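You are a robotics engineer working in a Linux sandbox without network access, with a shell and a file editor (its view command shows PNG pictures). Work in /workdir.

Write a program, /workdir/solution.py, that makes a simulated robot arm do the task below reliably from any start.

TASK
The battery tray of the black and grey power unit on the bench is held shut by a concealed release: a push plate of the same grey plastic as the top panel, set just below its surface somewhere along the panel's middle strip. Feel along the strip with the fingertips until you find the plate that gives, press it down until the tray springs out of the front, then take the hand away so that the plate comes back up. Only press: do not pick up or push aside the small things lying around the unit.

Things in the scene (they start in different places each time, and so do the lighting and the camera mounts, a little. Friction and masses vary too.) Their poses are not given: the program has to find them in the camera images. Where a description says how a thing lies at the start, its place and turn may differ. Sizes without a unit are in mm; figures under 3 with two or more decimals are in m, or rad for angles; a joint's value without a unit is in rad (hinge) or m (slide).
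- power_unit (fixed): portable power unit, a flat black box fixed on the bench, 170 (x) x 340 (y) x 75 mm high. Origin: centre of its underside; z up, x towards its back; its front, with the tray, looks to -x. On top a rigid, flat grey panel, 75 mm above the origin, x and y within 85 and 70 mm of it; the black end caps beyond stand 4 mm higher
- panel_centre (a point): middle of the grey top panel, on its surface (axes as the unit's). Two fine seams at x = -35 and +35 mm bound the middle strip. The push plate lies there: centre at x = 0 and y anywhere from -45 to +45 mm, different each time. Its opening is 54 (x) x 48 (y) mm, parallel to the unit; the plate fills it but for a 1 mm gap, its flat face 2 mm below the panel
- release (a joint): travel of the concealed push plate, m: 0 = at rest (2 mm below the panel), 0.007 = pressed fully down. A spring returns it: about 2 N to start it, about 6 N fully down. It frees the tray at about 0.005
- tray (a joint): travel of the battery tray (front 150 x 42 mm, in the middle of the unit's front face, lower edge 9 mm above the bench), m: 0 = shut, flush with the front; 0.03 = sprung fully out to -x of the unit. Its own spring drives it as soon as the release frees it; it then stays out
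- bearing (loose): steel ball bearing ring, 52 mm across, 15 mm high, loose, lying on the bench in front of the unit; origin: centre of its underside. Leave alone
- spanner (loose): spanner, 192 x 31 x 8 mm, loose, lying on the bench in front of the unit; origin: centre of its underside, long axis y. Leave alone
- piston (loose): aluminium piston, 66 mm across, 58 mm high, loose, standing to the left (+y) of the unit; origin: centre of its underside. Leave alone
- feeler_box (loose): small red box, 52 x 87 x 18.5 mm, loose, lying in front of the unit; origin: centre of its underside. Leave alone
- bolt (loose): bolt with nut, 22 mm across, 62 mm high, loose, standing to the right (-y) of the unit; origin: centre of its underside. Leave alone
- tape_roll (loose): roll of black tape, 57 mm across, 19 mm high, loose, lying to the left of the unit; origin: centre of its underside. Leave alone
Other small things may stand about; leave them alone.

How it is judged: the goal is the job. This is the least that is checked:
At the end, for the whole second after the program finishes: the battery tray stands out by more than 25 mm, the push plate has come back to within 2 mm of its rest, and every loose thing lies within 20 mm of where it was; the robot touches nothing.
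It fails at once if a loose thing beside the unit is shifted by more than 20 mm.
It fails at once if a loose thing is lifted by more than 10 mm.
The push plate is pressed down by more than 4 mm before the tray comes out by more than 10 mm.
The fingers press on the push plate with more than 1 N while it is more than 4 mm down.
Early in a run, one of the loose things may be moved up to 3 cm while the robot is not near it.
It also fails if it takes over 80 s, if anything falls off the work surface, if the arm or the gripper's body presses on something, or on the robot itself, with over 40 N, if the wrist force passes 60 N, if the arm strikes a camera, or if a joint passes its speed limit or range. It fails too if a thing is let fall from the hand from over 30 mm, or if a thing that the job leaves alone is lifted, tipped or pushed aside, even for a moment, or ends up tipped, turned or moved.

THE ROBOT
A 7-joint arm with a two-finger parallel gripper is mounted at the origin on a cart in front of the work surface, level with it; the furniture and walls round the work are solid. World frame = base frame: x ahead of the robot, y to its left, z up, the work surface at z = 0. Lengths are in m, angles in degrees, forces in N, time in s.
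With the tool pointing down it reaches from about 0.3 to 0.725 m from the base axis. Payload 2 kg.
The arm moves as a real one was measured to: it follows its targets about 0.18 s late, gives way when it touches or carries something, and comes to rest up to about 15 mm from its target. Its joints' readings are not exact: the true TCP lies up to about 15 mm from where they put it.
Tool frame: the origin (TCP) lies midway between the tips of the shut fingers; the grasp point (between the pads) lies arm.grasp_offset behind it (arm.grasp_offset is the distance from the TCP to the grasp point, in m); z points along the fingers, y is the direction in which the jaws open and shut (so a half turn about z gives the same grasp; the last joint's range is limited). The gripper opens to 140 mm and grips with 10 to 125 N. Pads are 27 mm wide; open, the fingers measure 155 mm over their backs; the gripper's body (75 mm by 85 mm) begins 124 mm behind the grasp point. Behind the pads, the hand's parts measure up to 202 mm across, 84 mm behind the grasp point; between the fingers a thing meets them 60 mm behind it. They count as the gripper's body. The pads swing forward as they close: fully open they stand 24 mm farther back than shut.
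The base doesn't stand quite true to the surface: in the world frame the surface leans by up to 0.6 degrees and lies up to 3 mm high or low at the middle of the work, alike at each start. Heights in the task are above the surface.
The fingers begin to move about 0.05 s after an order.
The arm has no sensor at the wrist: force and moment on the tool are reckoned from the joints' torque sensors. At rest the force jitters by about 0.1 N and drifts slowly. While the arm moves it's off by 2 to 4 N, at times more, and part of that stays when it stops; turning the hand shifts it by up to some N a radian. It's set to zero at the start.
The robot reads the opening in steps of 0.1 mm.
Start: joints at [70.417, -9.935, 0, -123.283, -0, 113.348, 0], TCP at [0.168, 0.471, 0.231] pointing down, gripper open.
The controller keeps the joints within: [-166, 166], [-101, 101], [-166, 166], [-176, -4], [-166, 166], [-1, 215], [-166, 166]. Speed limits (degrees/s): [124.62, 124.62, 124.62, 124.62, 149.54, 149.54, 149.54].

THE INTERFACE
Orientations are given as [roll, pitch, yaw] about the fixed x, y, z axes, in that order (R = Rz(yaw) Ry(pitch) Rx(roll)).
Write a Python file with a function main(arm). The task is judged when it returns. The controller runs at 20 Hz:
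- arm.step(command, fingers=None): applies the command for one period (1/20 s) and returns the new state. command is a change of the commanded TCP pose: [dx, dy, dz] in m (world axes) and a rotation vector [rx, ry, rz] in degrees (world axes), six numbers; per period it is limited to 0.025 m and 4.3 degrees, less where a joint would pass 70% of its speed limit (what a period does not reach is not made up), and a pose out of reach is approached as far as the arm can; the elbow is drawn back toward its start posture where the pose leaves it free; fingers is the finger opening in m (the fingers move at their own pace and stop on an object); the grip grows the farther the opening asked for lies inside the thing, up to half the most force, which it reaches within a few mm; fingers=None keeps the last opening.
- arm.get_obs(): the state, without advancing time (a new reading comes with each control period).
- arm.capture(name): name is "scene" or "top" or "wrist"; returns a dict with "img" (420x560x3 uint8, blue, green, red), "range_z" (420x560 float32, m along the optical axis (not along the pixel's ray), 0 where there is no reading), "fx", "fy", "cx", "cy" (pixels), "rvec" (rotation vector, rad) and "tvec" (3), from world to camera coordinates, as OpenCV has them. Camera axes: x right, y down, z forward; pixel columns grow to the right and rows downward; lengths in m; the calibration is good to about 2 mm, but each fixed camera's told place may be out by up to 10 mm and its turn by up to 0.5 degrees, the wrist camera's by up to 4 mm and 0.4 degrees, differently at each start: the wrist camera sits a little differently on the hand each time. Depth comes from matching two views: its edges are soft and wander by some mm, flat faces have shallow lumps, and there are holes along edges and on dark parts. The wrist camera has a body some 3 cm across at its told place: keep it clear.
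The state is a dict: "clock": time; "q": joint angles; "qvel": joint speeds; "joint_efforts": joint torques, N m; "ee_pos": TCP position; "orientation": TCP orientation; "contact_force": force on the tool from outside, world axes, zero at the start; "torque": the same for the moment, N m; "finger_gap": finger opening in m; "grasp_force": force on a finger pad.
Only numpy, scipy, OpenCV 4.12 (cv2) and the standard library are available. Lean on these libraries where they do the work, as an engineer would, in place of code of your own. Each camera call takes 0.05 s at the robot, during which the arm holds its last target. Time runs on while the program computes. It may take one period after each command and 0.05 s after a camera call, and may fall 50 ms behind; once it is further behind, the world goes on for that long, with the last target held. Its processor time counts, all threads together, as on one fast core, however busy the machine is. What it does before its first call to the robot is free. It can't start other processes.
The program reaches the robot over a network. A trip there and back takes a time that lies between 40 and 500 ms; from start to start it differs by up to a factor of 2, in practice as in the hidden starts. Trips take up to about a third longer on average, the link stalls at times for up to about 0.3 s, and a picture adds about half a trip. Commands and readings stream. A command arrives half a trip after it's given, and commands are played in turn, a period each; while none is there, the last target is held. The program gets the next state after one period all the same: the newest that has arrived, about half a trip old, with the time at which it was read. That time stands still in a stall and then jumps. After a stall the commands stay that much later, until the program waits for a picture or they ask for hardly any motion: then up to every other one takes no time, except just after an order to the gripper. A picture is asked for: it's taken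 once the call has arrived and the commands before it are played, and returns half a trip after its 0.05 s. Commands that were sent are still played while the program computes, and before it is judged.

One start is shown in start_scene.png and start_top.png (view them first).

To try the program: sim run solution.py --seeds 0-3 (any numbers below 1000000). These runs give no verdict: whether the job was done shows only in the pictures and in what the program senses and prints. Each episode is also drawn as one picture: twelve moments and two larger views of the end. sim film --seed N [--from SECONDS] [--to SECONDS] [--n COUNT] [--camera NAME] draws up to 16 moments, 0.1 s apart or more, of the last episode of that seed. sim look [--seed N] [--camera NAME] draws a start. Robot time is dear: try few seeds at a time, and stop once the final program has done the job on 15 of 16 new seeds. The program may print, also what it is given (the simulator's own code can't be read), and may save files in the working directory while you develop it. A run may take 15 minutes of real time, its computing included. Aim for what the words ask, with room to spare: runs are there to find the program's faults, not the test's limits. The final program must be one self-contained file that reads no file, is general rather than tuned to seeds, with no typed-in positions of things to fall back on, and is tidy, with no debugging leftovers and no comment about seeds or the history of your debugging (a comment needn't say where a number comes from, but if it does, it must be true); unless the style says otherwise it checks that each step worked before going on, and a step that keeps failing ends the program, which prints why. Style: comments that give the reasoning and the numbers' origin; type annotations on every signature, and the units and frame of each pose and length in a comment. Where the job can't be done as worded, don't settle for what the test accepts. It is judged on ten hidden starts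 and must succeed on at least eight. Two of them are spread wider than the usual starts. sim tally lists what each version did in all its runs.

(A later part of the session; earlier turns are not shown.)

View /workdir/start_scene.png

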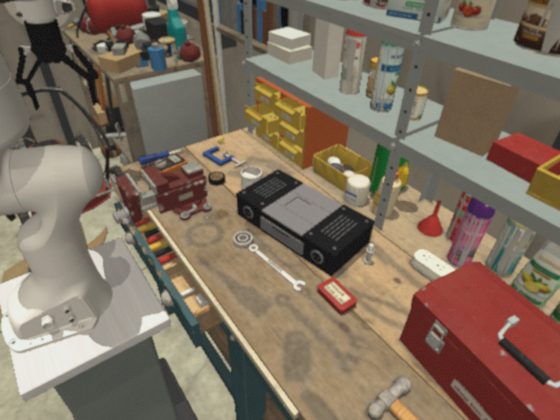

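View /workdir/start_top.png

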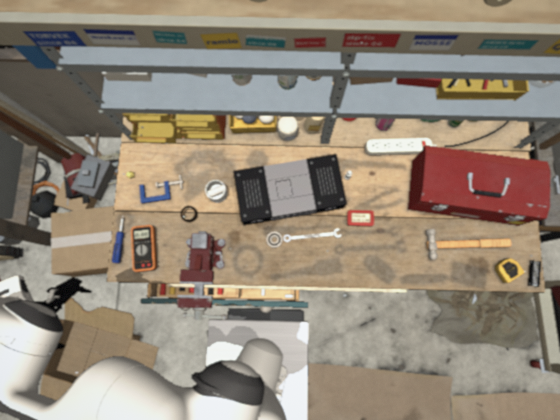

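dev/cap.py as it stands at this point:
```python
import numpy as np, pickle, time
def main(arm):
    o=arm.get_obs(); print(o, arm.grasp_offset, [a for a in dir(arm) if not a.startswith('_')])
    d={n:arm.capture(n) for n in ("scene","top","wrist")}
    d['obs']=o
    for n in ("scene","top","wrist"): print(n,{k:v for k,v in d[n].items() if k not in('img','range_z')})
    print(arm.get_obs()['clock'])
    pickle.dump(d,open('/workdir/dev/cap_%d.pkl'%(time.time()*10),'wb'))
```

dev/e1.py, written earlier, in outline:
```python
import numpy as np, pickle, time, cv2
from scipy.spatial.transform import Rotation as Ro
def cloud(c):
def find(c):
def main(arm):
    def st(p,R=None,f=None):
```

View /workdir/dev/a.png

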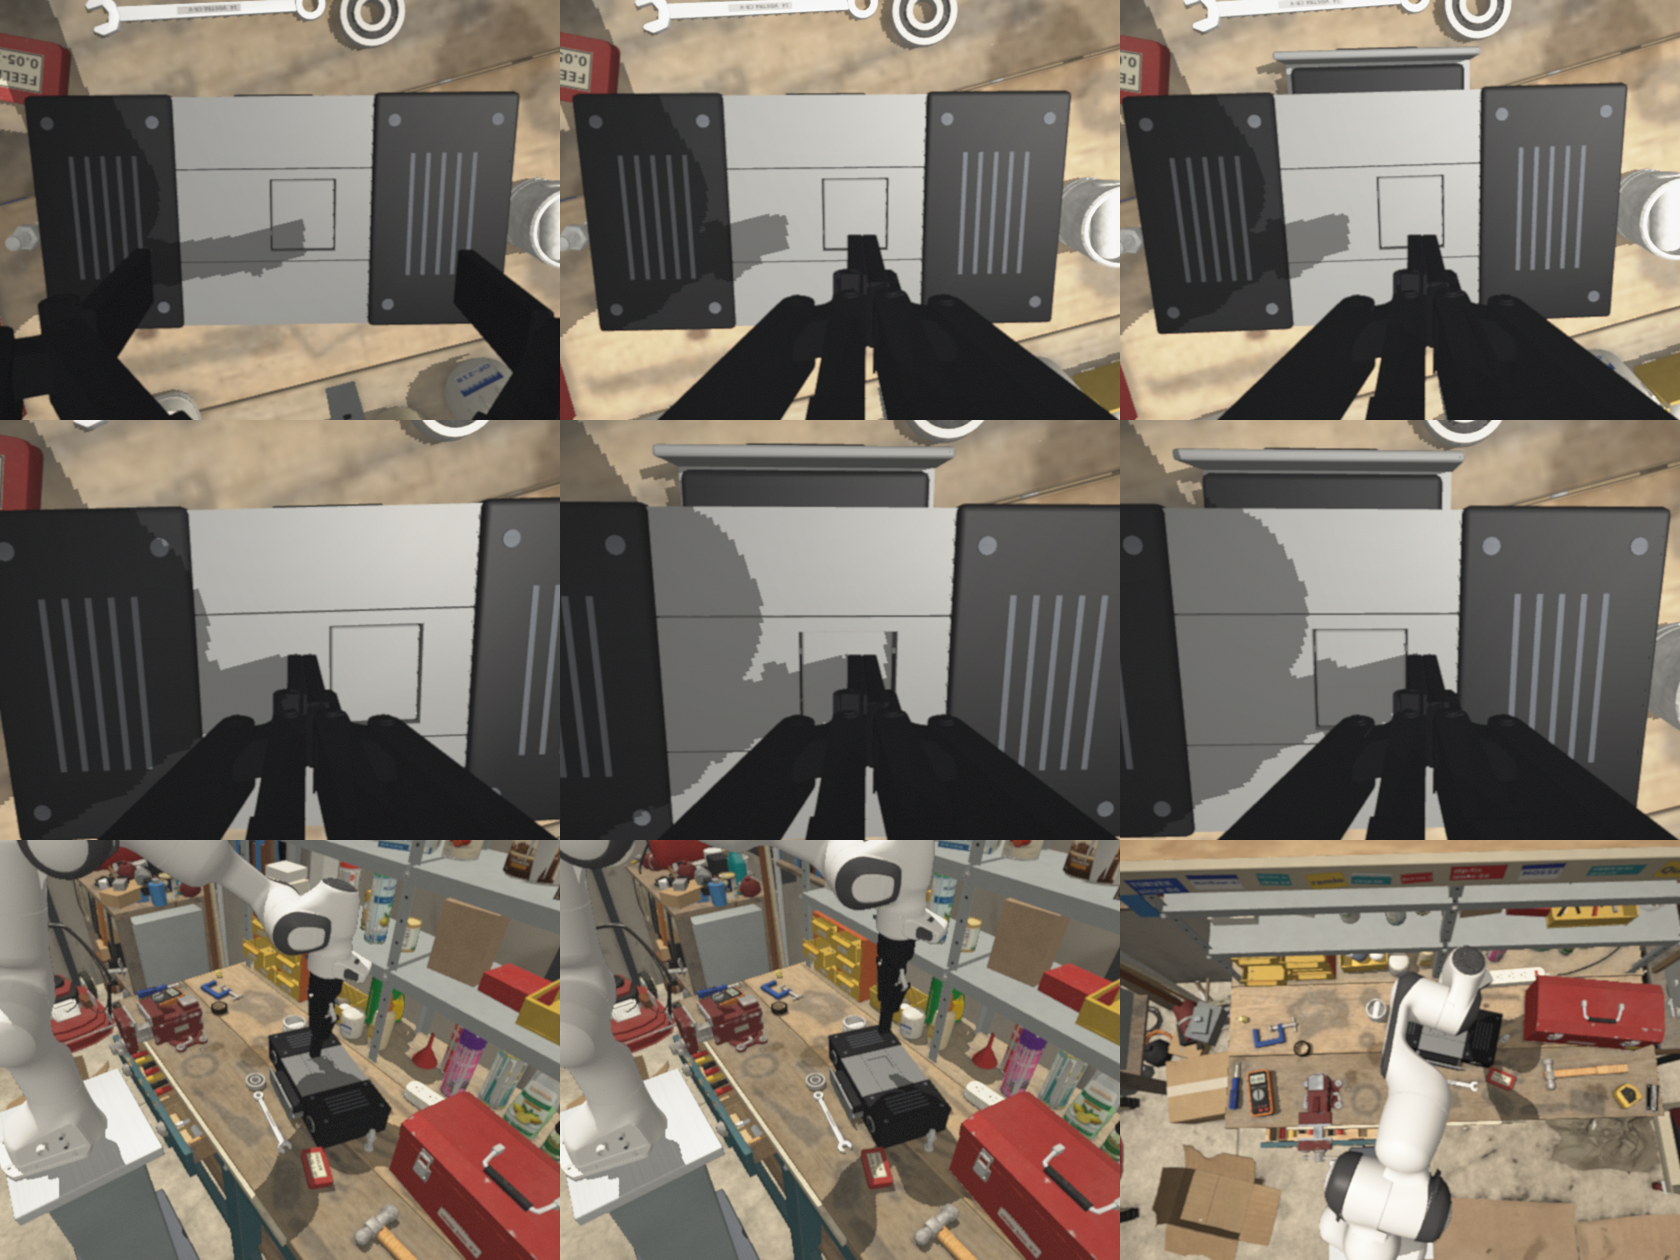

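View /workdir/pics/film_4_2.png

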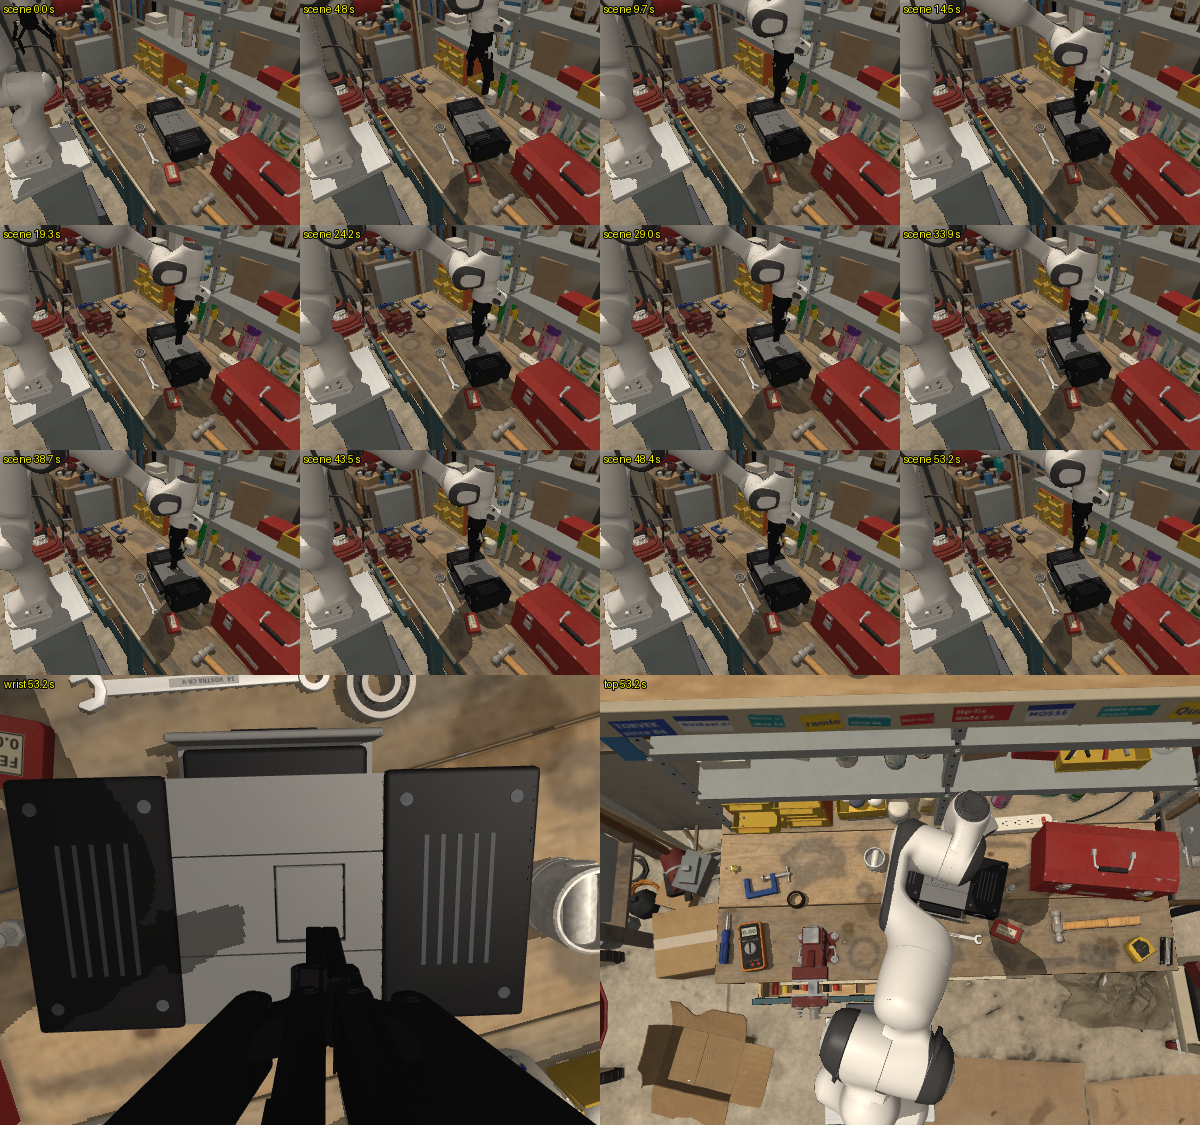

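```bash
cd /workdir; sim run dev/cap.py --seeds 3-10 >/dev/null; cat > dev/v4.py <<'E'
import sys;sys.path.insert(0,'dev')
from e1 import *
import glob
for f in sorted(glob.glob('dev/cap_*.pkl')):
    find(pickle.load(open(f,'rb'))['top'])
log,caps,c,yaw=pickle.load(open('dev/e1.pkl','rb'))
tcp=log[-1][1]['ee_pos'];print(tcp)
for n in('s2','t2'):
    P,ok=cloud(caps[n]);p=P[ok]-tcp
    for z in np.arange(.1,.5,.03):
        m=(abs(p[:,1])<.12)&(abs(p[:,0])<.14)&(p[:,2]>z)&(p[:,2]<z+.03)
        if m.sum()>5:print(n,'%.2f'%z,m.sum(),np.percentile(p[m,0],[90,98]).round(3))
rows=[]
for n in('w0','wp0','wp1','wp2','w2','wp3'):
    P,ok=cloud(caps[n]);h=cv2.applyColorMap(np.clip((P[...,2]+.02)/.12*255,0,255).astype('u1'),cv2.COLORMAP_TURBO);h[~ok]=0;rows.append(h)
rows[-1]=caps['wp1']['img']
cv2.imwrite('dev/a.png',np.vstack([np.hstack(rows[:3]),np.hstack(rows[3:])]))
E
python3 dev/v4.py
```

View /workdir/dev/a.png

```text
0.5938740372657776 -0.05309341847896576 0.1775512993335724 0.3419851064682007 4.549501419067383 0.07982803356472506
0.47367212176322937 -0.13135352730751038 0.3384210467338562 0.16817720234394073 -0.9789962768554688 0.0768603223925274
0.5631664395332336 -0.21795088052749634 0.34425193071365356 0.17812015116214752 -14.278190612792969 0.08594662198630448
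0.5621389746665955 -0.16428346931934357 0.3418756127357483 0.17579852044582367 -3.7415924072265625 0.07820125252564283
0.5016281604766846 -0.14825476706027985 0.3394276201725006 0.1661631464958191 -2.2848129272460938 0.06948925412322421
0.5166344046592712 -0.05043606460094452 0.332728773355484 0.1680220365524292 -6.532371520996094 0.06471504274378119
0.5296597480773926 -0.16597414016723633 0.1754327118396759 0.3460047245025635 14.886604309082031 0.08155759972010224
0.4760923385620117 -0.13266897201538086 0.1702648103237152 0.33955785632133484 7.1290602684021 0.07322135654076584
0.5935510993003845 -0.13410183787345886 0.17685526609420776 0.3348644971847534 0.8255898356437683 0.07815826038159372
0.5525144934654236 -0.19503210484981537 0.1777217537164688 0.34491631388664246 1.5673121213912964 0.07736124486852641
0.5585761666297913 -0.19578255712985992 0.34450921416282654 0.1800324022769928 -17.39240264892578 0.07052493037205608
[ 0.56503143 -0.21129046  0.17667364]
s2 0.10 251 [-0.006  0.009]
s2 0.13 306 [-0.009  0.005]
s2 0.16 306 [-0.014  0.028]
s2 0.19 362 [-0.007  0.019]
s2 0.22 460 [-0.011  0.019]
s2 0.25 1127 [0.025 0.05 ]
s2 0.28 877 [0.003 0.024]
s2 0.31 1278 [-0.014  0.003]
s2 0.34 2073 [-0.02   0.002]
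s2 0.37 2774 [-0.024  0.001]
s2 0.40 454 [-0.017 -0.003]
t2 0.13 7 [0.019 0.093]
t2 0.22 16 [0.08  0.103]
t2 0.25 47 [0.042 0.051]
t2 0.28 48 [0.028 0.089]
t2 0.31 45 [0.013 0.069]
t2 0.34 183 [-0.009  0.013]
t2 0.37 1434 [-0.029  0.006]
t2 0.40 2116 [-0.006  0.023]
t2 0.43 561 [0.008 0.016]
t2 0.46 129 [0.139 0.14 ]
t2 0.49 844 [0.13  0.132]
```

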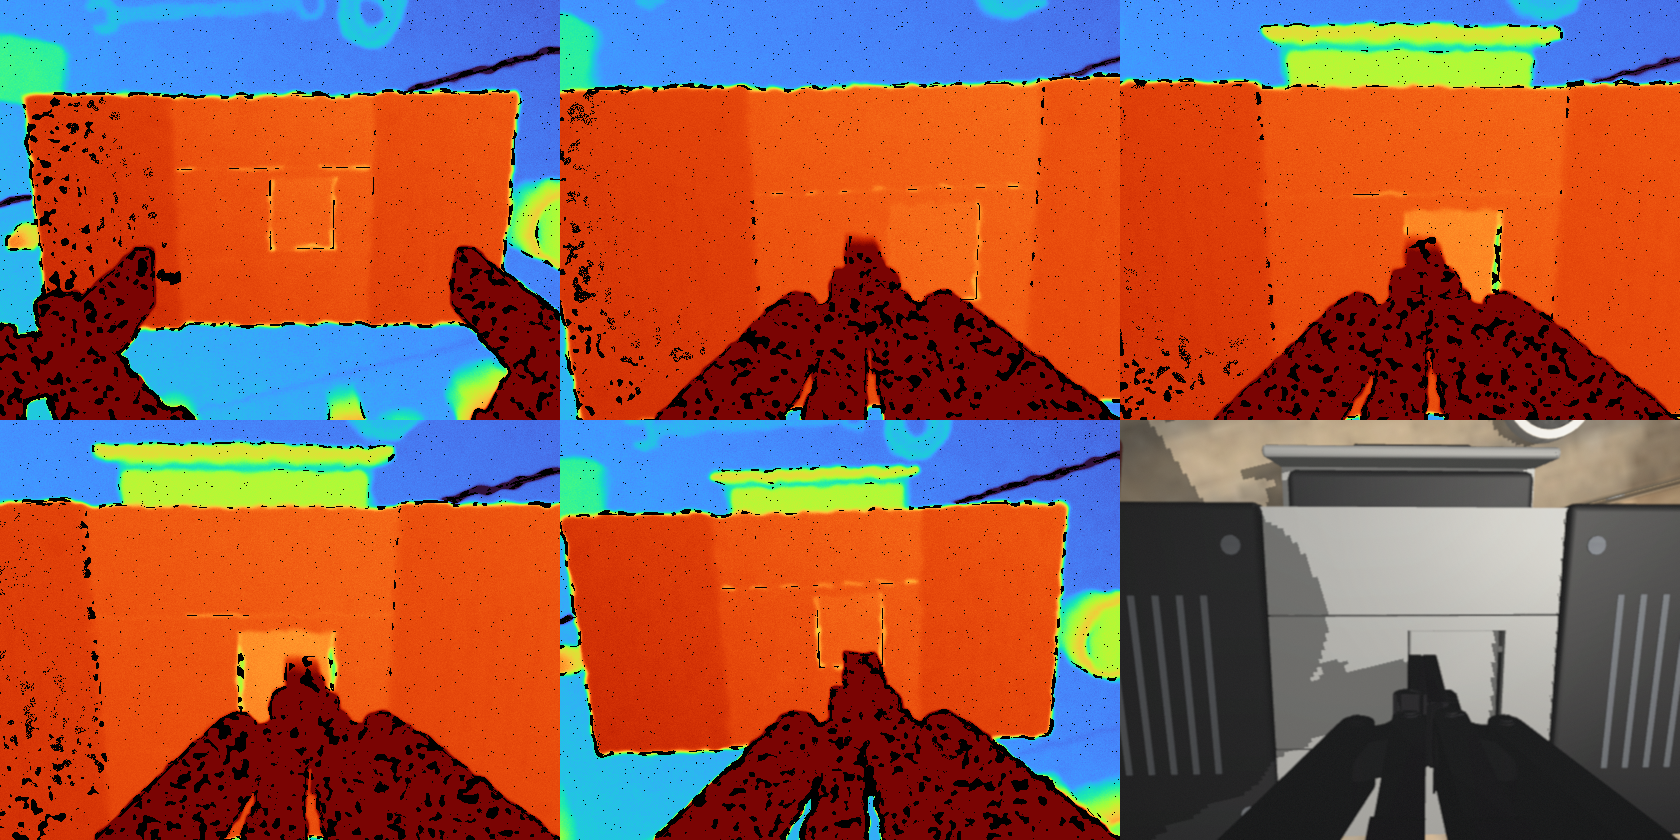

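```bash
cd /workdir; cat > solution.py <<'E'
"""Open the power unit's battery tray by feeling for its concealed push plate.

1. A fixed camera finds the unit; the wrist camera then fixes the grey panel.
2. The shut fingertips touch the rigid panel once, to learn its height by feel.
3. They touch spot after spot along the middle strip until one gives.
4. They press there until the wrist camera shows the tray out, and withdraw.
5. A last look checks that the tray is out and the plate is back up.

Lengths are in m, forces in N, times in s, angles in degrees. "World" is the base
frame. "Panel" is the frame at panel_centre: x to the unit's back, y along the
strip, z up, with z = 0 on the panel's surface.
"""
from __future__ import annotations

from dataclasses import dataclass
from typing import Any

import cv2
import numpy as np
from scipy import ndimage
from scipy.spatial.transform import Rotation

Array = np.ndarray
Picture = dict[str, Any]  # what arm.capture returns

# From the task's description; m, along the panel's axes.
UNIT_HALF_X, UNIT_HALF_Y = 0.085, 0.170
UNIT_HEIGHT = 0.075
PANEL_HALF_Y = 0.070
SEAM_X = 0.035
PLATE_RECESS = 0.002  # the plate's face below the panel, at rest
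PLATE_TRAVEL = 0.007
TRAY_TOP_Z = 0.009 + 0.042 - UNIT_HEIGHT  # upper edge of the tray's front
TRAY_OUT = 0.025  # the tray must stand out by more than this
PLATE_BACK = 0.002  # and the plate must return to within this of its rest

# Spots to touch; m, panel frame. The shut fingertips measure about 15 mm along the
# strip, so they enter the 48 mm opening within 16 mm of its centre. Spots 21 mm apart
# put one within 10.5 mm of any centre from -45 to +45 mm. The way back touches the
# spots in between, in case the fingertips stood on the rim.
STRIP_SPOTS_Y = (-0.042, -0.021, 0.0, 0.021, 0.042, 0.0315, 0.0105, -0.0105, -0.0315)
RIGID_SPOT_X = -0.055  # in front of the strip: always rigid, whatever the plate's y

# Heights of the TCP above the panel, m.
LOOK_HEIGHT = 0.105  # the wrist camera sees the whole panel and the open tray
APPROACH_HEIGHT = 0.030  # before the first touch: well over the camera's 4 mm error
HOP_HEIGHT = 0.015  # between touches, above the height that was felt
MIN_HOP_HEIGHT = 0.005  # the least that must be read before moving sideways
# Arriving from the front keeps the wrist away from the shelves behind the unit until
# it has come down from the start's height; m, along world x.
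ARRIVAL_SETBACK = 0.08

# Touching. The arm was measured to yield like a spring of about 0.7 N/mm, so a target
# below the surface sets a force, and a slow descent adds little during the link's delay.
TOUCH_SPEED = 0.015  # m/s: about 10 N/s against the rigid panel
TOUCH_FORCE = 10.0  # N: the plate's 2 N to start, with room for the reading's error
PRESS_FORCE = 16.0  # N: the plate's 6 N, the reading's error and rubbing on the rim
MAX_PUSH = 0.050  # m of target below the panel: about 30 N, should no force be read
GIVE_DEPTH = PLATE_RECESS + 0.002  # m below the felt panel: the plate has yielded
PRESSED_DEPTH = PLATE_RECESS + PLATE_TRAVEL - 0.001  # m: 1 mm past the release point
BUMP_FORCE = 20.0  # N: in free air, several times the error of the moving arm's reading

PERIOD = 0.05  # s, the controller's
PLACE_TOLERANCE = 0.004  # m: about the dead band that the joints' friction leaves
LAST_TOUCH_TIME = 66.0  # s: leaves time to touch, press and withdraw within 80 s
ATTEMPTS = 3


class StepFailed(Exception):
    """A step did not work; the message says why."""


@dataclass(frozen=True)
class Frame:
    """A frame on the unit's top: origin in m and axes, both in the world frame."""

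    origin: Array
    axes: Rotation

    def to_world(self, points: Array | tuple[float, float, float]) -> Array:
        return np.asarray(points) @ self.axes.as_matrix().T + self.origin

    def from_world(self, points: Array) -> Array:
        return (points - self.origin) @ self.axes.as_matrix()

    def shifted(self, offset: tuple[float, float, float], yaw: float = 0.0) -> Frame:
        """This frame moved by offset (m, own axes), then turned by yaw about its z."""
        return Frame(self.to_world(offset), self.axes * turn(yaw))

    def tool_down(self) -> Rotation:
        """Tool pointing down, jaws along the strip, wrist camera on the tray's side."""
        return self.axes * Rotation.from_euler("x", 180, degrees=True)


def turn(yaw: float) -> Rotation:
    return Rotation.from_euler("z", yaw, degrees=True)


# ------------------------------------------------------------------------------ seeing

def point_cloud(picture: Picture) -> Array:
    """The pixels that have a depth, as N x 3 points in m, world frame."""
    rows, cols = np.nonzero(picture["range_z"])
    depth = picture["range_z"][rows, cols]
    in_camera = np.column_stack([(cols - picture["cx"]) / picture["fx"] * depth,
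                                 (rows - picture["cy"]) / picture["fy"] * depth, depth])
    return (in_camera - picture["tvec"]) @ cv2.Rodrigues(picture["rvec"])[0]


def find_unit(picture: Picture) -> Frame | None:
    """Rough panel frame from a fixed camera: a 170 x 340 mm plateau, 75 mm high."""
    cell = 0.005  # m: coarser than the 3 mm that a pixel covers
    x_edges = np.arange(0.2, 0.85, cell)  # m, world: the arm's reach plus half a unit
    y_edges = np.arange(-0.7, 0.7, cell)
    points = point_cloud(picture)
    points = points[(points[:, 0] > x_edges[0]) & (points[:, 0] < x_edges[-1])
                    & (np.abs(points[:, 1]) < y_edges[-1]) & (np.abs(points[:, 2]) < 0.2)]
    # Heights count from the bench as this camera sees it, which cancels its error in z.
    on_bench = np.abs(points[:, 2]) < 0.025
    if not on_bench.any():
        return None
    on_top = np.abs(points[:, 2] - np.median(points[on_bench, 2]) - UNIT_HEIGHT) < 0.018
    # Each cell votes: +1 at the plateau's height, -1 at another, 0 if unseen.
    votes = np.sign(np.histogram2d(points[:, 0], points[:, 1], (x_edges, y_edges),
                                   weights=np.where(on_top, 1.0, -1.0))[0]).astype(np.float32)

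    # The template rewards plateau inside the outline and penalises it in a 20 mm border.
    x, y = np.mgrid[-44:45, -44:45] * cell
    best_score, best = 0.6, None  # most of the outline's area must be matched
    for yaw in np.arange(-45.0, 46.0, 2.0):  # the unit's front faces the robot
        cos, sin = np.cos(np.radians(yaw)), np.sin(np.radians(yaw))
        outside = np.maximum(np.abs(cos * x + sin * y) - UNIT_HALF_X,
                             np.abs(cos * y - sin * x) - UNIT_HALF_Y)
        template = np.select([outside < 0, outside < 0.02], [1.0, -1.0]).astype(np.float32)
        match = cv2.filter2D(votes, -1, template, borderType=cv2.BORDER_CONSTANT)
        _, peak, _, (col, row) = cv2.minMaxLoc(match)
        score = peak / np.count_nonzero(outside < 0)
        if score > best_score:
            centre = np.array([x_edges[row] + cell / 2, y_edges[col] + cell / 2, UNIT_HEIGHT])
            best_score, best = score, Frame(centre, turn(yaw))
    return best


def level_on_panel(points: Array, rough: Frame) -> Frame | None:
    """The rough frame laid into the plane of the panel's points (m, world frame)."""
    local = rough.from_world(points)
    # This window stays on the panel with the rough frame 20 mm out.
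    local = local[np.all(np.abs(local) < (0.065, 0.050, 0.035), axis=1)]
    if len(local) < 2000:
        return None
    design = np.column_stack([local[:, :2], np.ones(len(local))])
    plane = np.array([0.0, 0.0, np.median(local[:, 2])])
    for band in (0.005, 0.002, 0.001):  # m: narrowing, to shed the recessed plate
        near = np.abs(design @ plane - local[:, 2]) < band
        plane = np.linalg.lstsq(design[near], local[near, 2], rcond=None)[0]
    tilt = Rotation.from_rotvec([plane[1], -plane[0], 0.0])  # small angles: slope = rad
    return Frame(rough.to_world((0.0, 0.0, plane[2])), rough.axes * tilt)


def plan_view(picture: Picture, frame: Frame, ticks: Array) -> Array:
    """Log brightness of the frame's xy plane, indexed [x, y] at ticks (m, that frame).

    In the logarithm an edge is as strong in the arm's shadow as in the light.
    """
    x, y = np.meshgrid(ticks, ticks, indexing="ij")
    world = frame.to_world(np.dstack([x, y, np.zeros_like(x)]))
    camera = world @ cv2.Rodrigues(picture["rvec"])[0].T + picture["tvec"]
    pixels = (camera[..., :2] / camera[..., 2:] * (picture["fx"], picture["fy"])
              + (picture["cx"], picture["cy"]))
    grey = cv2.cvtColor(picture["img"], cv2.COLOR_BGR2GRAY).astype(np.float32)
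    return cv2.remap(np.log(grey + 10), pixels.astype(np.float32), None,
                     cv2.INTER_LINEAR, borderMode=cv2.BORDER_REPLICATE)


def best_pair(first: Array, second: Array, ticks: Array, half_gap: float) -> tuple[float, float]:
    """Centre (m) of two marks half_gap to either side of it, and their joint strength.

    The geometric mean demands both marks, so that a lone shadow edge cannot win.
    """
    centres = np.arange(-0.035, 0.035, 0.0005)  # m: well over the rough frame's error
    strength = np.sqrt(np.interp(centres - half_gap, ticks, first).clip(0)
                       * np.interp(centres + half_gap, ticks, second).clip(0))
    return float(centres[strength.argmax()]), float(strength.max())


def find_panel(picture: Picture, rough: Frame) -> Frame | None:
    """Panel frame from the wrist camera: x from the seams, y from the black end caps.

    This camera's pose comes from the joints' readings, as the TCP's does, so their
    error of up to 15 mm cancels between seeing and touching.
    """
    level = level_on_panel(point_cloud(picture), rough)
    if level is None:
        return None
    ticks = np.arange(-110, 111) * 0.001  # m
    middle = np.abs(ticks) < 0.055
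    best_score, best = 0.0, None
    for yaw in np.arange(-5.0, 5.1, 0.5):
        turned = level.shifted((0.0, 0.0, 0.0), yaw)
        view = plan_view(picture, turned, ticks)
        # Medians along the lines pass over shadows, fingers and the plate's short outline.
        dark_line = np.median((ndimage.grey_closing(view, size=(5, 1)) - view)[:, middle], axis=1)
        step_up = np.median(ndimage.gaussian_filter1d(view, 1.0, axis=1, order=1)[middle], axis=0)
        x, seams = best_pair(dark_line, dark_line, ticks, SEAM_X)
        y, caps = best_pair(step_up, -step_up, ticks, PANEL_HALF_Y)
        if min(seams, caps) > 0.04 and seams * caps > best_score:  # 4 % contrast at least
            best_score, best = seams * caps, turned.shifted((x, y, 0.0))
    return best


def tray_travel(picture: Picture, panel: Frame) -> float:
    """How far the tray stands out, m, by the upper edge of its front (wrist camera)."""
    x, y, z = panel.from_world(point_cloud(picture)).T
    # The things lying in front of the unit are over 30 mm lower than that edge.
    edge = ((np.abs(z - TRAY_TOP_Z) < 0.005) & (np.abs(y) < 0.06)
            & (x < -UNIT_HALF_X) & (x > -UNIT_HALF_X - 0.045))
    if np.count_nonzero(edge) < 100:
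        return 0.0
    return float(-UNIT_HALF_X - np.percentile(x[edge], 5))


def plate_travel(picture: Picture, panel: Frame) -> float:
    """How far the plate is below its rest, m, by the strip's lowest part (wrist camera)."""
    points = point_cloud(picture)
    level = level_on_panel(points, panel)
    if level is None:
        return np.inf
    x, y, z = level.from_world(points).T
    # The plate's front half, which the shut fingers do not hide, in 20 mm lengths.
    strip = (x > -0.020) & (x < 0.0) & (np.abs(z) < 0.015)
    patches = [z[strip & (np.abs(y - centre) < 0.010)] for centre in np.arange(-5, 6) * 0.010]
    depths = [-np.median(patch) for patch in patches if len(patch) > 50]
    return float(max(depths, default=np.inf) - PLATE_RECESS)


# ------------------------------------------------------------------------------ moving

class Hand:
    """Keeps the commanded TCP pose, since the arm takes only changes of it."""

    def __init__(self, arm: Any) -> None:
        self.arm = arm
        self.state: dict[str, Any] = arm.get_obs()
        self.target: Array = self.position.copy()  # m, world
        self.attitude = Rotation.from_euler("xyz", self.state["orientation"], degrees=True)
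        self.sag: Array = np.zeros(3)  # m, world: where it rests, less its target

    @property
    def position(self) -> Array:
        """The TCP as last read, m, world frame."""
        return np.asarray(self.state["ee_pos"])

    @property
    def force(self) -> Array:
        """The force on the tool as last read, N, world axes."""
        return np.asarray(self.state["contact_force"])

    def step(self, target: Array, attitude: Rotation | None = None,
             fingers: float | None = None) -> None:
        """One period towards target (m, world); fingers is the opening in m."""
        attitude = self.attitude if attitude is None else attitude
        rotation = (attitude * self.attitude.inv()).as_rotvec(degrees=True)
        self.state = self.arm.step(np.concatenate([target - self.target, rotation]), fingers)
        self.target, self.attitude = target, attitude

    def glide(self, target: Array, attitude: Rotation | None = None, guarded: bool = True) -> None:
        """Move smoothly in a straight line to target (m, world), stopping at a bump."""
        start, start_attitude = self.target, self.attitude
        rotation = np.zeros(3) if attitude is None else (attitude * start_attitude.inv()).as_rotvec()
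        # At 0.22 m/s and 40 degrees/s on average no joint comes near its speed limit.
        duration = 0.4 + max(np.linalg.norm(target - start) / 0.22,
                             np.degrees(np.linalg.norm(rotation)) / 40)
        for phase in np.linspace(0, np.pi, round(duration / PERIOD) + 1)[1:]:
            share = (1 - np.cos(phase)) / 2
            self.step(start + share * (target - start),
                      Rotation.from_rotvec(share * rotation) * start_attitude)
            if guarded and np.linalg.norm(self.force) > BUMP_FORCE:
                raise StepFailed(f"the hand met something at {self.position.round(3)} m")

    def settle(self) -> None:
        """Hold until the TCP reads still: 0.5 s for the delays at least, 2 s at most."""
        since, anchor = self.state["clock"], self.position
        for periods in range(1, 41):
            self.step(self.target)
            if np.linalg.norm(self.position - anchor) > 0.0006:
                since, anchor = self.state["clock"], self.position
            # By the readings' own clock, so that a stalled link does not pass for rest.
            elif periods >= 10 and self.state["clock"] - since >= 0.2:
                return

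    def place(self, goal: Array) -> None:
        """Bring the TCP to rest at goal (m, world), making up for the arm's sag."""
        for _ in range(ATTEMPTS):
            self.glide(goal - self.sag)
            self.settle()
            miss = self.position - goal
            if np.max(np.abs(miss)) < PLACE_TOLERANCE:
                return
            # Part of a miss is friction, which changes sign: correcting it all would hunt.
            self.sag = self.sag + 0.6 * miss
        if np.linalg.norm(miss) > 2 * PLACE_TOLERANCE:
            raise StepFailed(f"the hand stays {1000 * np.linalg.norm(miss):.0f} mm off its goal")

    def shut_fingers(self) -> None:
        for _ in range(round(3.0 / PERIOD)):
            self.step(self.target, fingers=0.0)
            if self.state["finger_gap"] < 0.002:
                return
        raise StepFailed("the fingers do not shut")

    def height(self, panel: Frame) -> float:
        """The TCP above the panel, m."""
        return float(panel.from_world(self.position)[2])

    def push(self, panel: Frame, force_limit: float, depth_limit: float) -> None:
        """Descend until the upward force reads force_limit (N), or the TCP is depth_limit
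        (m) below the panel."""
        down = panel.axes.apply([0.0, 0.0, -TOUCH_SPEED * PERIOD])
        while self.force[2] < force_limit and self.height(panel) > -depth_limit:
            if panel.from_world(self.target + self.sag)[2] < -MAX_PUSH:
                raise StepFailed("the fingertips feel neither the panel nor the plate")
            self.step(self.target + down)
        self.settle()

    def lift(self, panel: Frame, height: float) -> None:
        """Rise straight to height (m above the panel), until the fingertips are free."""
        for _ in range(ATTEMPTS):
            rise = max(height - panel.from_world(self.target + self.sag)[2], MIN_HOP_HEIGHT)
            self.glide(self.target + panel.axes.apply([0.0, 0.0, rise]), guarded=False)
            for _ in range(round(1.2 / PERIOD)):
                if self.height(panel) > MIN_HOP_HEIGHT:
                    return
                self.step(self.target)
        raise StepFailed("the fingertips do not come free of the panel")


# ----------------------------------------------------------------------------- the job

def locate_unit(hand: Hand) -> Frame:
    for camera in ("top", "scene", "top"):
        unit = find_unit(hand.arm.capture(camera))
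        if unit is not None:
            return unit
    raise StepFailed("the fixed cameras do not show the power unit")


def locate_panel(hand: Hand, unit: Frame) -> Frame:
    """Go over the unit and fix the panel; the fingers stay open, out of the view."""
    lookout = unit.to_world((0.0, 0.0, LOOK_HEIGHT))
    # The start's height clears the things on the bench, so it is kept on the way.
    hand.glide(np.array([lookout[0] - ARRIVAL_SETBACK, lookout[1], hand.target[2]]),
               unit.tool_down())
    for attempt in range(ATTEMPTS):
        # Each further look is from 15 mm lower, with other shadows and highlights.
        hand.glide(lookout - (0.0, 0.0, 0.015 * attempt))
        hand.settle()
        panel = find_panel(hand.arm.capture("wrist"), unit)
        if panel is not None:
            return panel
    raise StepFailed("the wrist camera does not show the panel's seams and end caps")


def feel_panel(hand: Hand, seen: Frame) -> Frame:
    """Touch the rigid panel; returns its frame at the height where the TCP stopped."""
    hand.shut_fingers()
    above = seen.to_world((RIGID_SPOT_X, STRIP_SPOTS_Y[0], APPROACH_HEIGHT))
    hand.glide(above, seen.tool_down())
    hand.place(above)
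    # The wrist camera's error and the fingers' give are a few mm; 15 mm would be a fault.
    hand.push(seen, hand.force[2] + TOUCH_FORCE, 0.015)
    offset = hand.height(seen)
    if abs(offset) > 0.015:
        raise StepFailed(f"the panel feels {1000 * offset:.0f} mm higher than it looks")
    felt = seen.shifted((0.0, 0.0, offset))
    hand.lift(felt, HOP_HEIGHT)
    return felt


def press_plate(hand: Hand, seen: Frame, felt: Frame, rest_force: float) -> bool:
    """Press the plate home; True once the tray is seen out. rest_force (N) is the
    upward force that was read in free air."""
    # The second push goes by force alone, in case the felt height is a little off.
    for depth in (PRESSED_DEPTH, np.inf):
        hand.push(felt, rest_force + PRESS_FORCE, depth)
        travel = tray_travel(hand.arm.capture("wrist"), seen)
        print(f"pressed to {-1000 * hand.height(felt):.1f} mm below the panel: "
              f"tray out by {1000 * travel:.0f} mm")
        if travel > TRAY_OUT / 2:  # once freed, its own spring does the rest
            return True
    return False


def feel_along_strip(hand: Hand, seen: Frame, felt: Frame) -> None:
    """Touch spot after spot, and press where it gives, until the tray is out."""
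    for y in STRIP_SPOTS_Y:
        if hand.state["clock"] > LAST_TOUCH_TIME:
            raise StepFailed("time ran out before the tray was freed")
        hand.place(felt.to_world((0.0, y, HOP_HEIGHT)))
        rest_force = float(hand.force[2])  # the reading's offset changes with every move
        hand.push(felt, rest_force + TOUCH_FORCE, GIVE_DEPTH)
        spot = felt.from_world(hand.position)
        gives = spot[2] < -GIVE_DEPTH
        print(f"touch at {(1000 * spot).round(1)} mm: {'it gives' if gives else 'rigid'}")
        freed = gives and press_plate(hand, seen, felt, rest_force)
        hand.lift(felt, HOP_HEIGHT)
        if freed:
            return
    raise StepFailed("no spot along the strip freed the tray")


def withdraw_and_check(hand: Hand, seen: Frame) -> None:
    hand.glide(seen.to_world((0.0, 0.0, LOOK_HEIGHT)))
    for _ in range(ATTEMPTS):
        hand.settle()
        picture = hand.arm.capture("wrist")
        tray, plate = tray_travel(picture, seen), plate_travel(picture, seen)
        result = f"tray out by {1000 * tray:.1f} mm, plate {1000 * plate:.1f} mm below its rest"
        if tray > TRAY_OUT and plate < PLATE_BACK:
            print(f"done: {result}")
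            return
    raise StepFailed(f"the last look shows the {result}")


def main(arm: Any) -> None:
    hand = Hand(arm)
    try:
        seen = locate_panel(hand, locate_unit(hand))
        felt = feel_panel(hand, seen)
        feel_along_strip(hand, seen, felt)
        withdraw_and_check(hand, seen)
    except (StepFailed, arm.MotionError) as failure:
        print(f"stopped: {failure}")
        # Leave nothing pressed: come to rest 30 mm above where the hand really is.
        hand.glide(hand.position + (0.0, 0.0, APPROACH_HEIGHT), guarded=False)
        hand.settle()
E
cat > dev/t.py <<'E'
import sys;sys.path.insert(0,'.')
from solution import *
import glob,pickle,time
s=lambda f:None if f is None else ((f.origin*1e3).round(1),f.axes.as_euler('xyz',degrees=True).round(1))
for f in sorted(glob.glob('dev/cap_*.pkl')):
    d=pickle.load(open(f,'rb'));t=time.time();print(s(find_unit(d['top'])),s(find_unit(d['scene'])),time.time()-t)
log,caps,c,yaw=pickle.load(open('dev/e1.pkl','rb'))
u=find_unit(caps['top']);t=time.time();p=find_panel(caps['w0'],u);print(s(u),s(p),time.time()-t)
for o in [(.02,.02,0),(-.02,.02,.01),(.02,-.02,-.01)]:print(s(find_panel(caps['w0'],u.shifted(o,2))))
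for k in caps:
    if k[0]=='w':print(k,s(find_panel(caps[k],u)),tray_travel(caps[k],p),plate_travel(caps[k],p))
E
python3 dev/t.py
```

```text
(array([597.5, -52.5,  75. ]), array([0., 0., 5.])) (array([587.5, -57.5,  75. ]), array([0., 0., 5.])) 0.5327725410461426
(array([ 477.5, -132.5,   75. ]), array([ 0.,  0., -1.])) (array([ 487.5, -137.5,   75. ]), array([ 0.,  0., -1.])) 0.3933849334716797
(array([ 562.5, -217.5,   75. ]), array([  0.,   0., -15.])) (array([ 552.5, -212.5,   75. ]), array([  0.,   0., -13.])) 0.46475744247436523
(array([ 567.5, -167.5,   75. ]), array([ 0.,  0., -5.])) (array([ 567.5, -157.5,   75. ]), array([ 0.,  0., -7.])) 0.48354053497314453
(array([ 502.5, -147.5,   75. ]), array([ 0.,  0., -3.])) (array([ 507.5, -142.5,   75. ]), array([ 0.,  0., -1.])) 0.4677608013153076
(array([517.5, -52.5,  75. ]), array([ 0.,  0., -7.])) (array([517.5, -47.5,  75. ]), array([ 0.,  0., -5.])) 0.34810948371887207
(array([ 532.5, -167.5,   75. ]), array([ 0.,  0., 15.])) (array([ 537.5, -157.5,   75. ]), array([ 0.,  0., 17.])) 0.4471583366394043
(array([ 477.5, -132.5,   75. ]), array([0., 0., 7.])) (array([ 472.5, -127.5,   75. ]), array([0., 0., 9.])) 0.5029110908508301
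(array([ 597.5, -132.5,   75. ]), array([ 0.,  0., -1.])) (array([ 582.5, -132.5,   75. ]), array([ 0.,  0., -1.])) 0.500786542892456
(array([ 552.5, -197.5,   75. ]), array([0., 0., 1.])) (array([ 567.5, -192.5,   75. ]), array([0., 0., 1.])) 0.439190149307251
(array([ 562.5, -192.5,   75. ]), array([  0.,   0., -19.])) (array([ 562.5, -197.5,   75. ]), array([  0.,   0., -17.])) 0.3949618339538574
(array([ 562.5, -217.5,   75. ]), array([  0.,   0., -15.])) (array([ 562.4, -234. ,   77.8]), array([ -1.3,  -1.3, -14.5])) 0.2737109661102295
(array([ 562.8, -233.2,   76.8]), array([  0.5,  -1.7, -14.5]))
(array([ 562.8, -232.9,   76.5]), array([  0.6,  -0.6, -14.5]))
(array([ 562.4, -233.5,   77.5]), array([ -1.8,  -1.6, -15. ]))
w0 (array([ 562.4, -234. ,   77.8]), array([ -1.3,  -1.3, -14.5])) 0.0 -0.000335482197474275
w1 (array([ 562.2, -234. ,   77.7]), array([ -1.3,  -1.3, -15. ])) 0.0 -0.00018762955350698648
wp0 (array([ 562. , -230.8,   75.7]), array([ -1.1,  -0.2, -15. ])) 0.003989470710056717 -0.001189830361711929
wp1 (array([ 562.4, -229.9,   77.2]), array([ -1.2,  -1.2, -14.5])) 0.031424622400963415 0.005163958949814646
wp2 (array([ 562.2, -229.9,   77.4]), array([ -1.1,  -1.3, -15.5])) 0.03116193269652716 0.007159267691275962
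wp3 (array([ 563.3, -230.1,   77.4]), array([ -1.6,  -0.8, -15. ])) 0.030817850851823328 -0.0006076667548997091
w2 (array([ 562.5, -233. ,   77.9]), array([ -1.3,  -1.3, -15. ])) 0.029324092428438628 -0.00026362270936815865
```

```bash
cd /workdir; python3 - <<'E'
s=open('solution.py').read()
a=s.index('def level_on_panel');b=s.index('def plan_view')
s=s[:a]+s[b:]
s=s.replace('''    level = level_on_panel(point_cloud(picture), rough)
    if level is None:
        return None
''','''    points = rough.from_world(point_cloud(picture))
    # This window stays on the panel with the rough frame 20 mm out.
    heights = points[np.all(np.abs(points) < (0.065, 0.050, 0.035), axis=1), 2]
    if len(heights) < 2000:
        return None
    # The frame is kept level: the bench leans less than the depth image's lumps suggest.
    level = rough.shifted((0.0, 0.0, float(np.median(heights))))
''')
a=s.index('    points = point_cloud(picture)\n    level = level_on');b=s.index('    patches =')
s=s[:a]+'''    x, y, z = panel.from_world(point_cloud(picture)).T
    on_top = (np.abs(x) < UNIT_HALF_X - 0.01) & (np.abs(y) < PANEL_HALF_Y - 0.01) & (np.abs(z) < 0.015)
    rigid = on_top & (np.abs(x) > SEAM_X)
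    if np.count_nonzero(rigid) < 2000:
        return np.inf
    # Depths count from the plane through the rigid panel on both sides of the strip.
    design = np.column_stack([x, y, np.ones_like(x)])
    z = z - design @ np.linalg.lstsq(design[rigid], z[rigid], rcond=None)[0]
    # The plate's front half, which the shut fingers do not hide, in 20 mm lengths.
    strip = on_top & (x > -0.020) & (x < 0.0)
'''+s[b:]
s=s.replace("RIGID_SPOT_X = -0.055","RIGID_SPOT_X = -0.050")
s=s.replace("down = panel.axes.apply([0.0, 0.0, -TOUCH_SPEED * PERIOD])\n        ","").replace("self.step(self.target + down)","self.step(self.target - (0.0, 0.0, TOUCH_SPEED * PERIOD))")
s=s.replace("self.target + panel.axes.apply([0.0, 0.0, rise])","self.target + (0.0, 0.0, rise)")
s=s.replace('"""A frame on the unit\'s top:','"""A level frame on the unit\'s top:')
open('solution.py','w').write(s)
E
python3 dev/t.py | tail -11; sim run solution.py --seeds 0-2
```

```text
(array([ 562.5, -217.5,   75. ]), array([  0.,   0., -15.])) (array([ 562.2, -234. ,   76.9]), array([  0.,   0., -15.])) 0.22545480728149414
(array([ 562.7, -233.2,   77.5]), array([  0. ,   0. , -14.5]))
(array([ 563.2, -232.8,   76.4]), array([  0.,   0., -14.]))
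(array([ 562.2, -234. ,   78.2]), array([  0.,   0., -15.]))
w0 (array([ 562.2, -234. ,   76.9]), array([  0.,   0., -15.])) 0.0 -5.71300952097193e-05
w1 (array([ 562.2, -234. ,   76.6]), array([  0.,   0., -15.])) 0.0 0.0004971165726175182
wp0 (array([ 562.3, -230.8,   75.3]), array([  0.,   0., -14.])) 0.003104445886582763 0.0010292274445895117
wp1 (array([ 562.1, -230.8,   75.9]), array([  0. ,   0. , -14.5])) 0.030345438412377163 0.0062714891284723125
wp2 (array([ 561.9, -230.8,   76.2]), array([  0. ,   0. , -15.5])) 0.030161885889544562 0.007864669115759912
wp3 (array([ 563. , -231.1,   76.7]), array([  0.,   0., -15.])) 0.029773557454568556 0.00044496765280801175
w2 (array([ 563. , -234.3,   76.8]), array([  0. ,   0. , -15.5])) 0.028215827411833566 0.0004245525572457269
seed 0: ran (48.13 s, 0.16 s of it while the program computed)
  peaks (forces smoothed over 0.04 s; joint_speed as a share of its limit): {'wrist_N': 15.4, 'joint_speed': 0.25}
  printed:
    touch at [ -6.3 -37.6   0.3] mm: rigid
    touch at [ -5.9 -18.1   0.3] mm: rigid
    touch at [-6.8 -0.4  0.1] mm: rigid
    touch at [-6.6 21.9  0.1] mm: rigid
    touch at [-6.3 42.8 -9. ] mm: it gives
    pressed to 9.0 mm below the panel: tray out by 31 mm
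    done: tray out by 29.9 mm, plate 0.3 mm below its rest
seed 1: ran (36.38 s, 0.17 s of it while the program computed)
  peaks (forces smoothed over 0.04 s; joint_speed as a share of its limit): {'wrist_N': 15.62, 'joint_speed': 0.27}
  printed:
    touch at [ -5.4 -42.9   0.4] mm: rigid
    touch at [ -6.4 -18.6   0.1] mm: rigid
    touch at [-5.8  2.3 -8.9] mm: it gives
    pressed to 8.9 mm below the panel: tray out by 31 mm
    done: tray out by 30.7 mm, plate 0.5 mm below its rest
seed 2: ran (44.13 s, 0.14 s of it while the program computed)
  peaks (forces smoothed over 0.04 s; joint_speed as a share of its limit): {'wrist_N': 16.24, 'joint_speed': 0.26}
  printed:
    touch at [ -4.9 -38.    0.4] mm: rigid
    touch at [ -5.2 -18.7   0.3] mm: rigid
    touch at [-8.3  0.4  0.1] mm: rigid
    touch at [-8.  21.5 -8.8] mm: it gives
    pressed to 8.8 mm below the panel: tray out by 30 mm
    done: tray out by 28.7 mm, plate 0.5 mm below its rest
seed 0 drawn, picture: /workdir/pics/film_15_0.png
seed 1 drawn, picture: /workdir/pics/film_15_1.png
seed 2 drawn, picture: /workdir/pics/film_15_2.png
3 run
```

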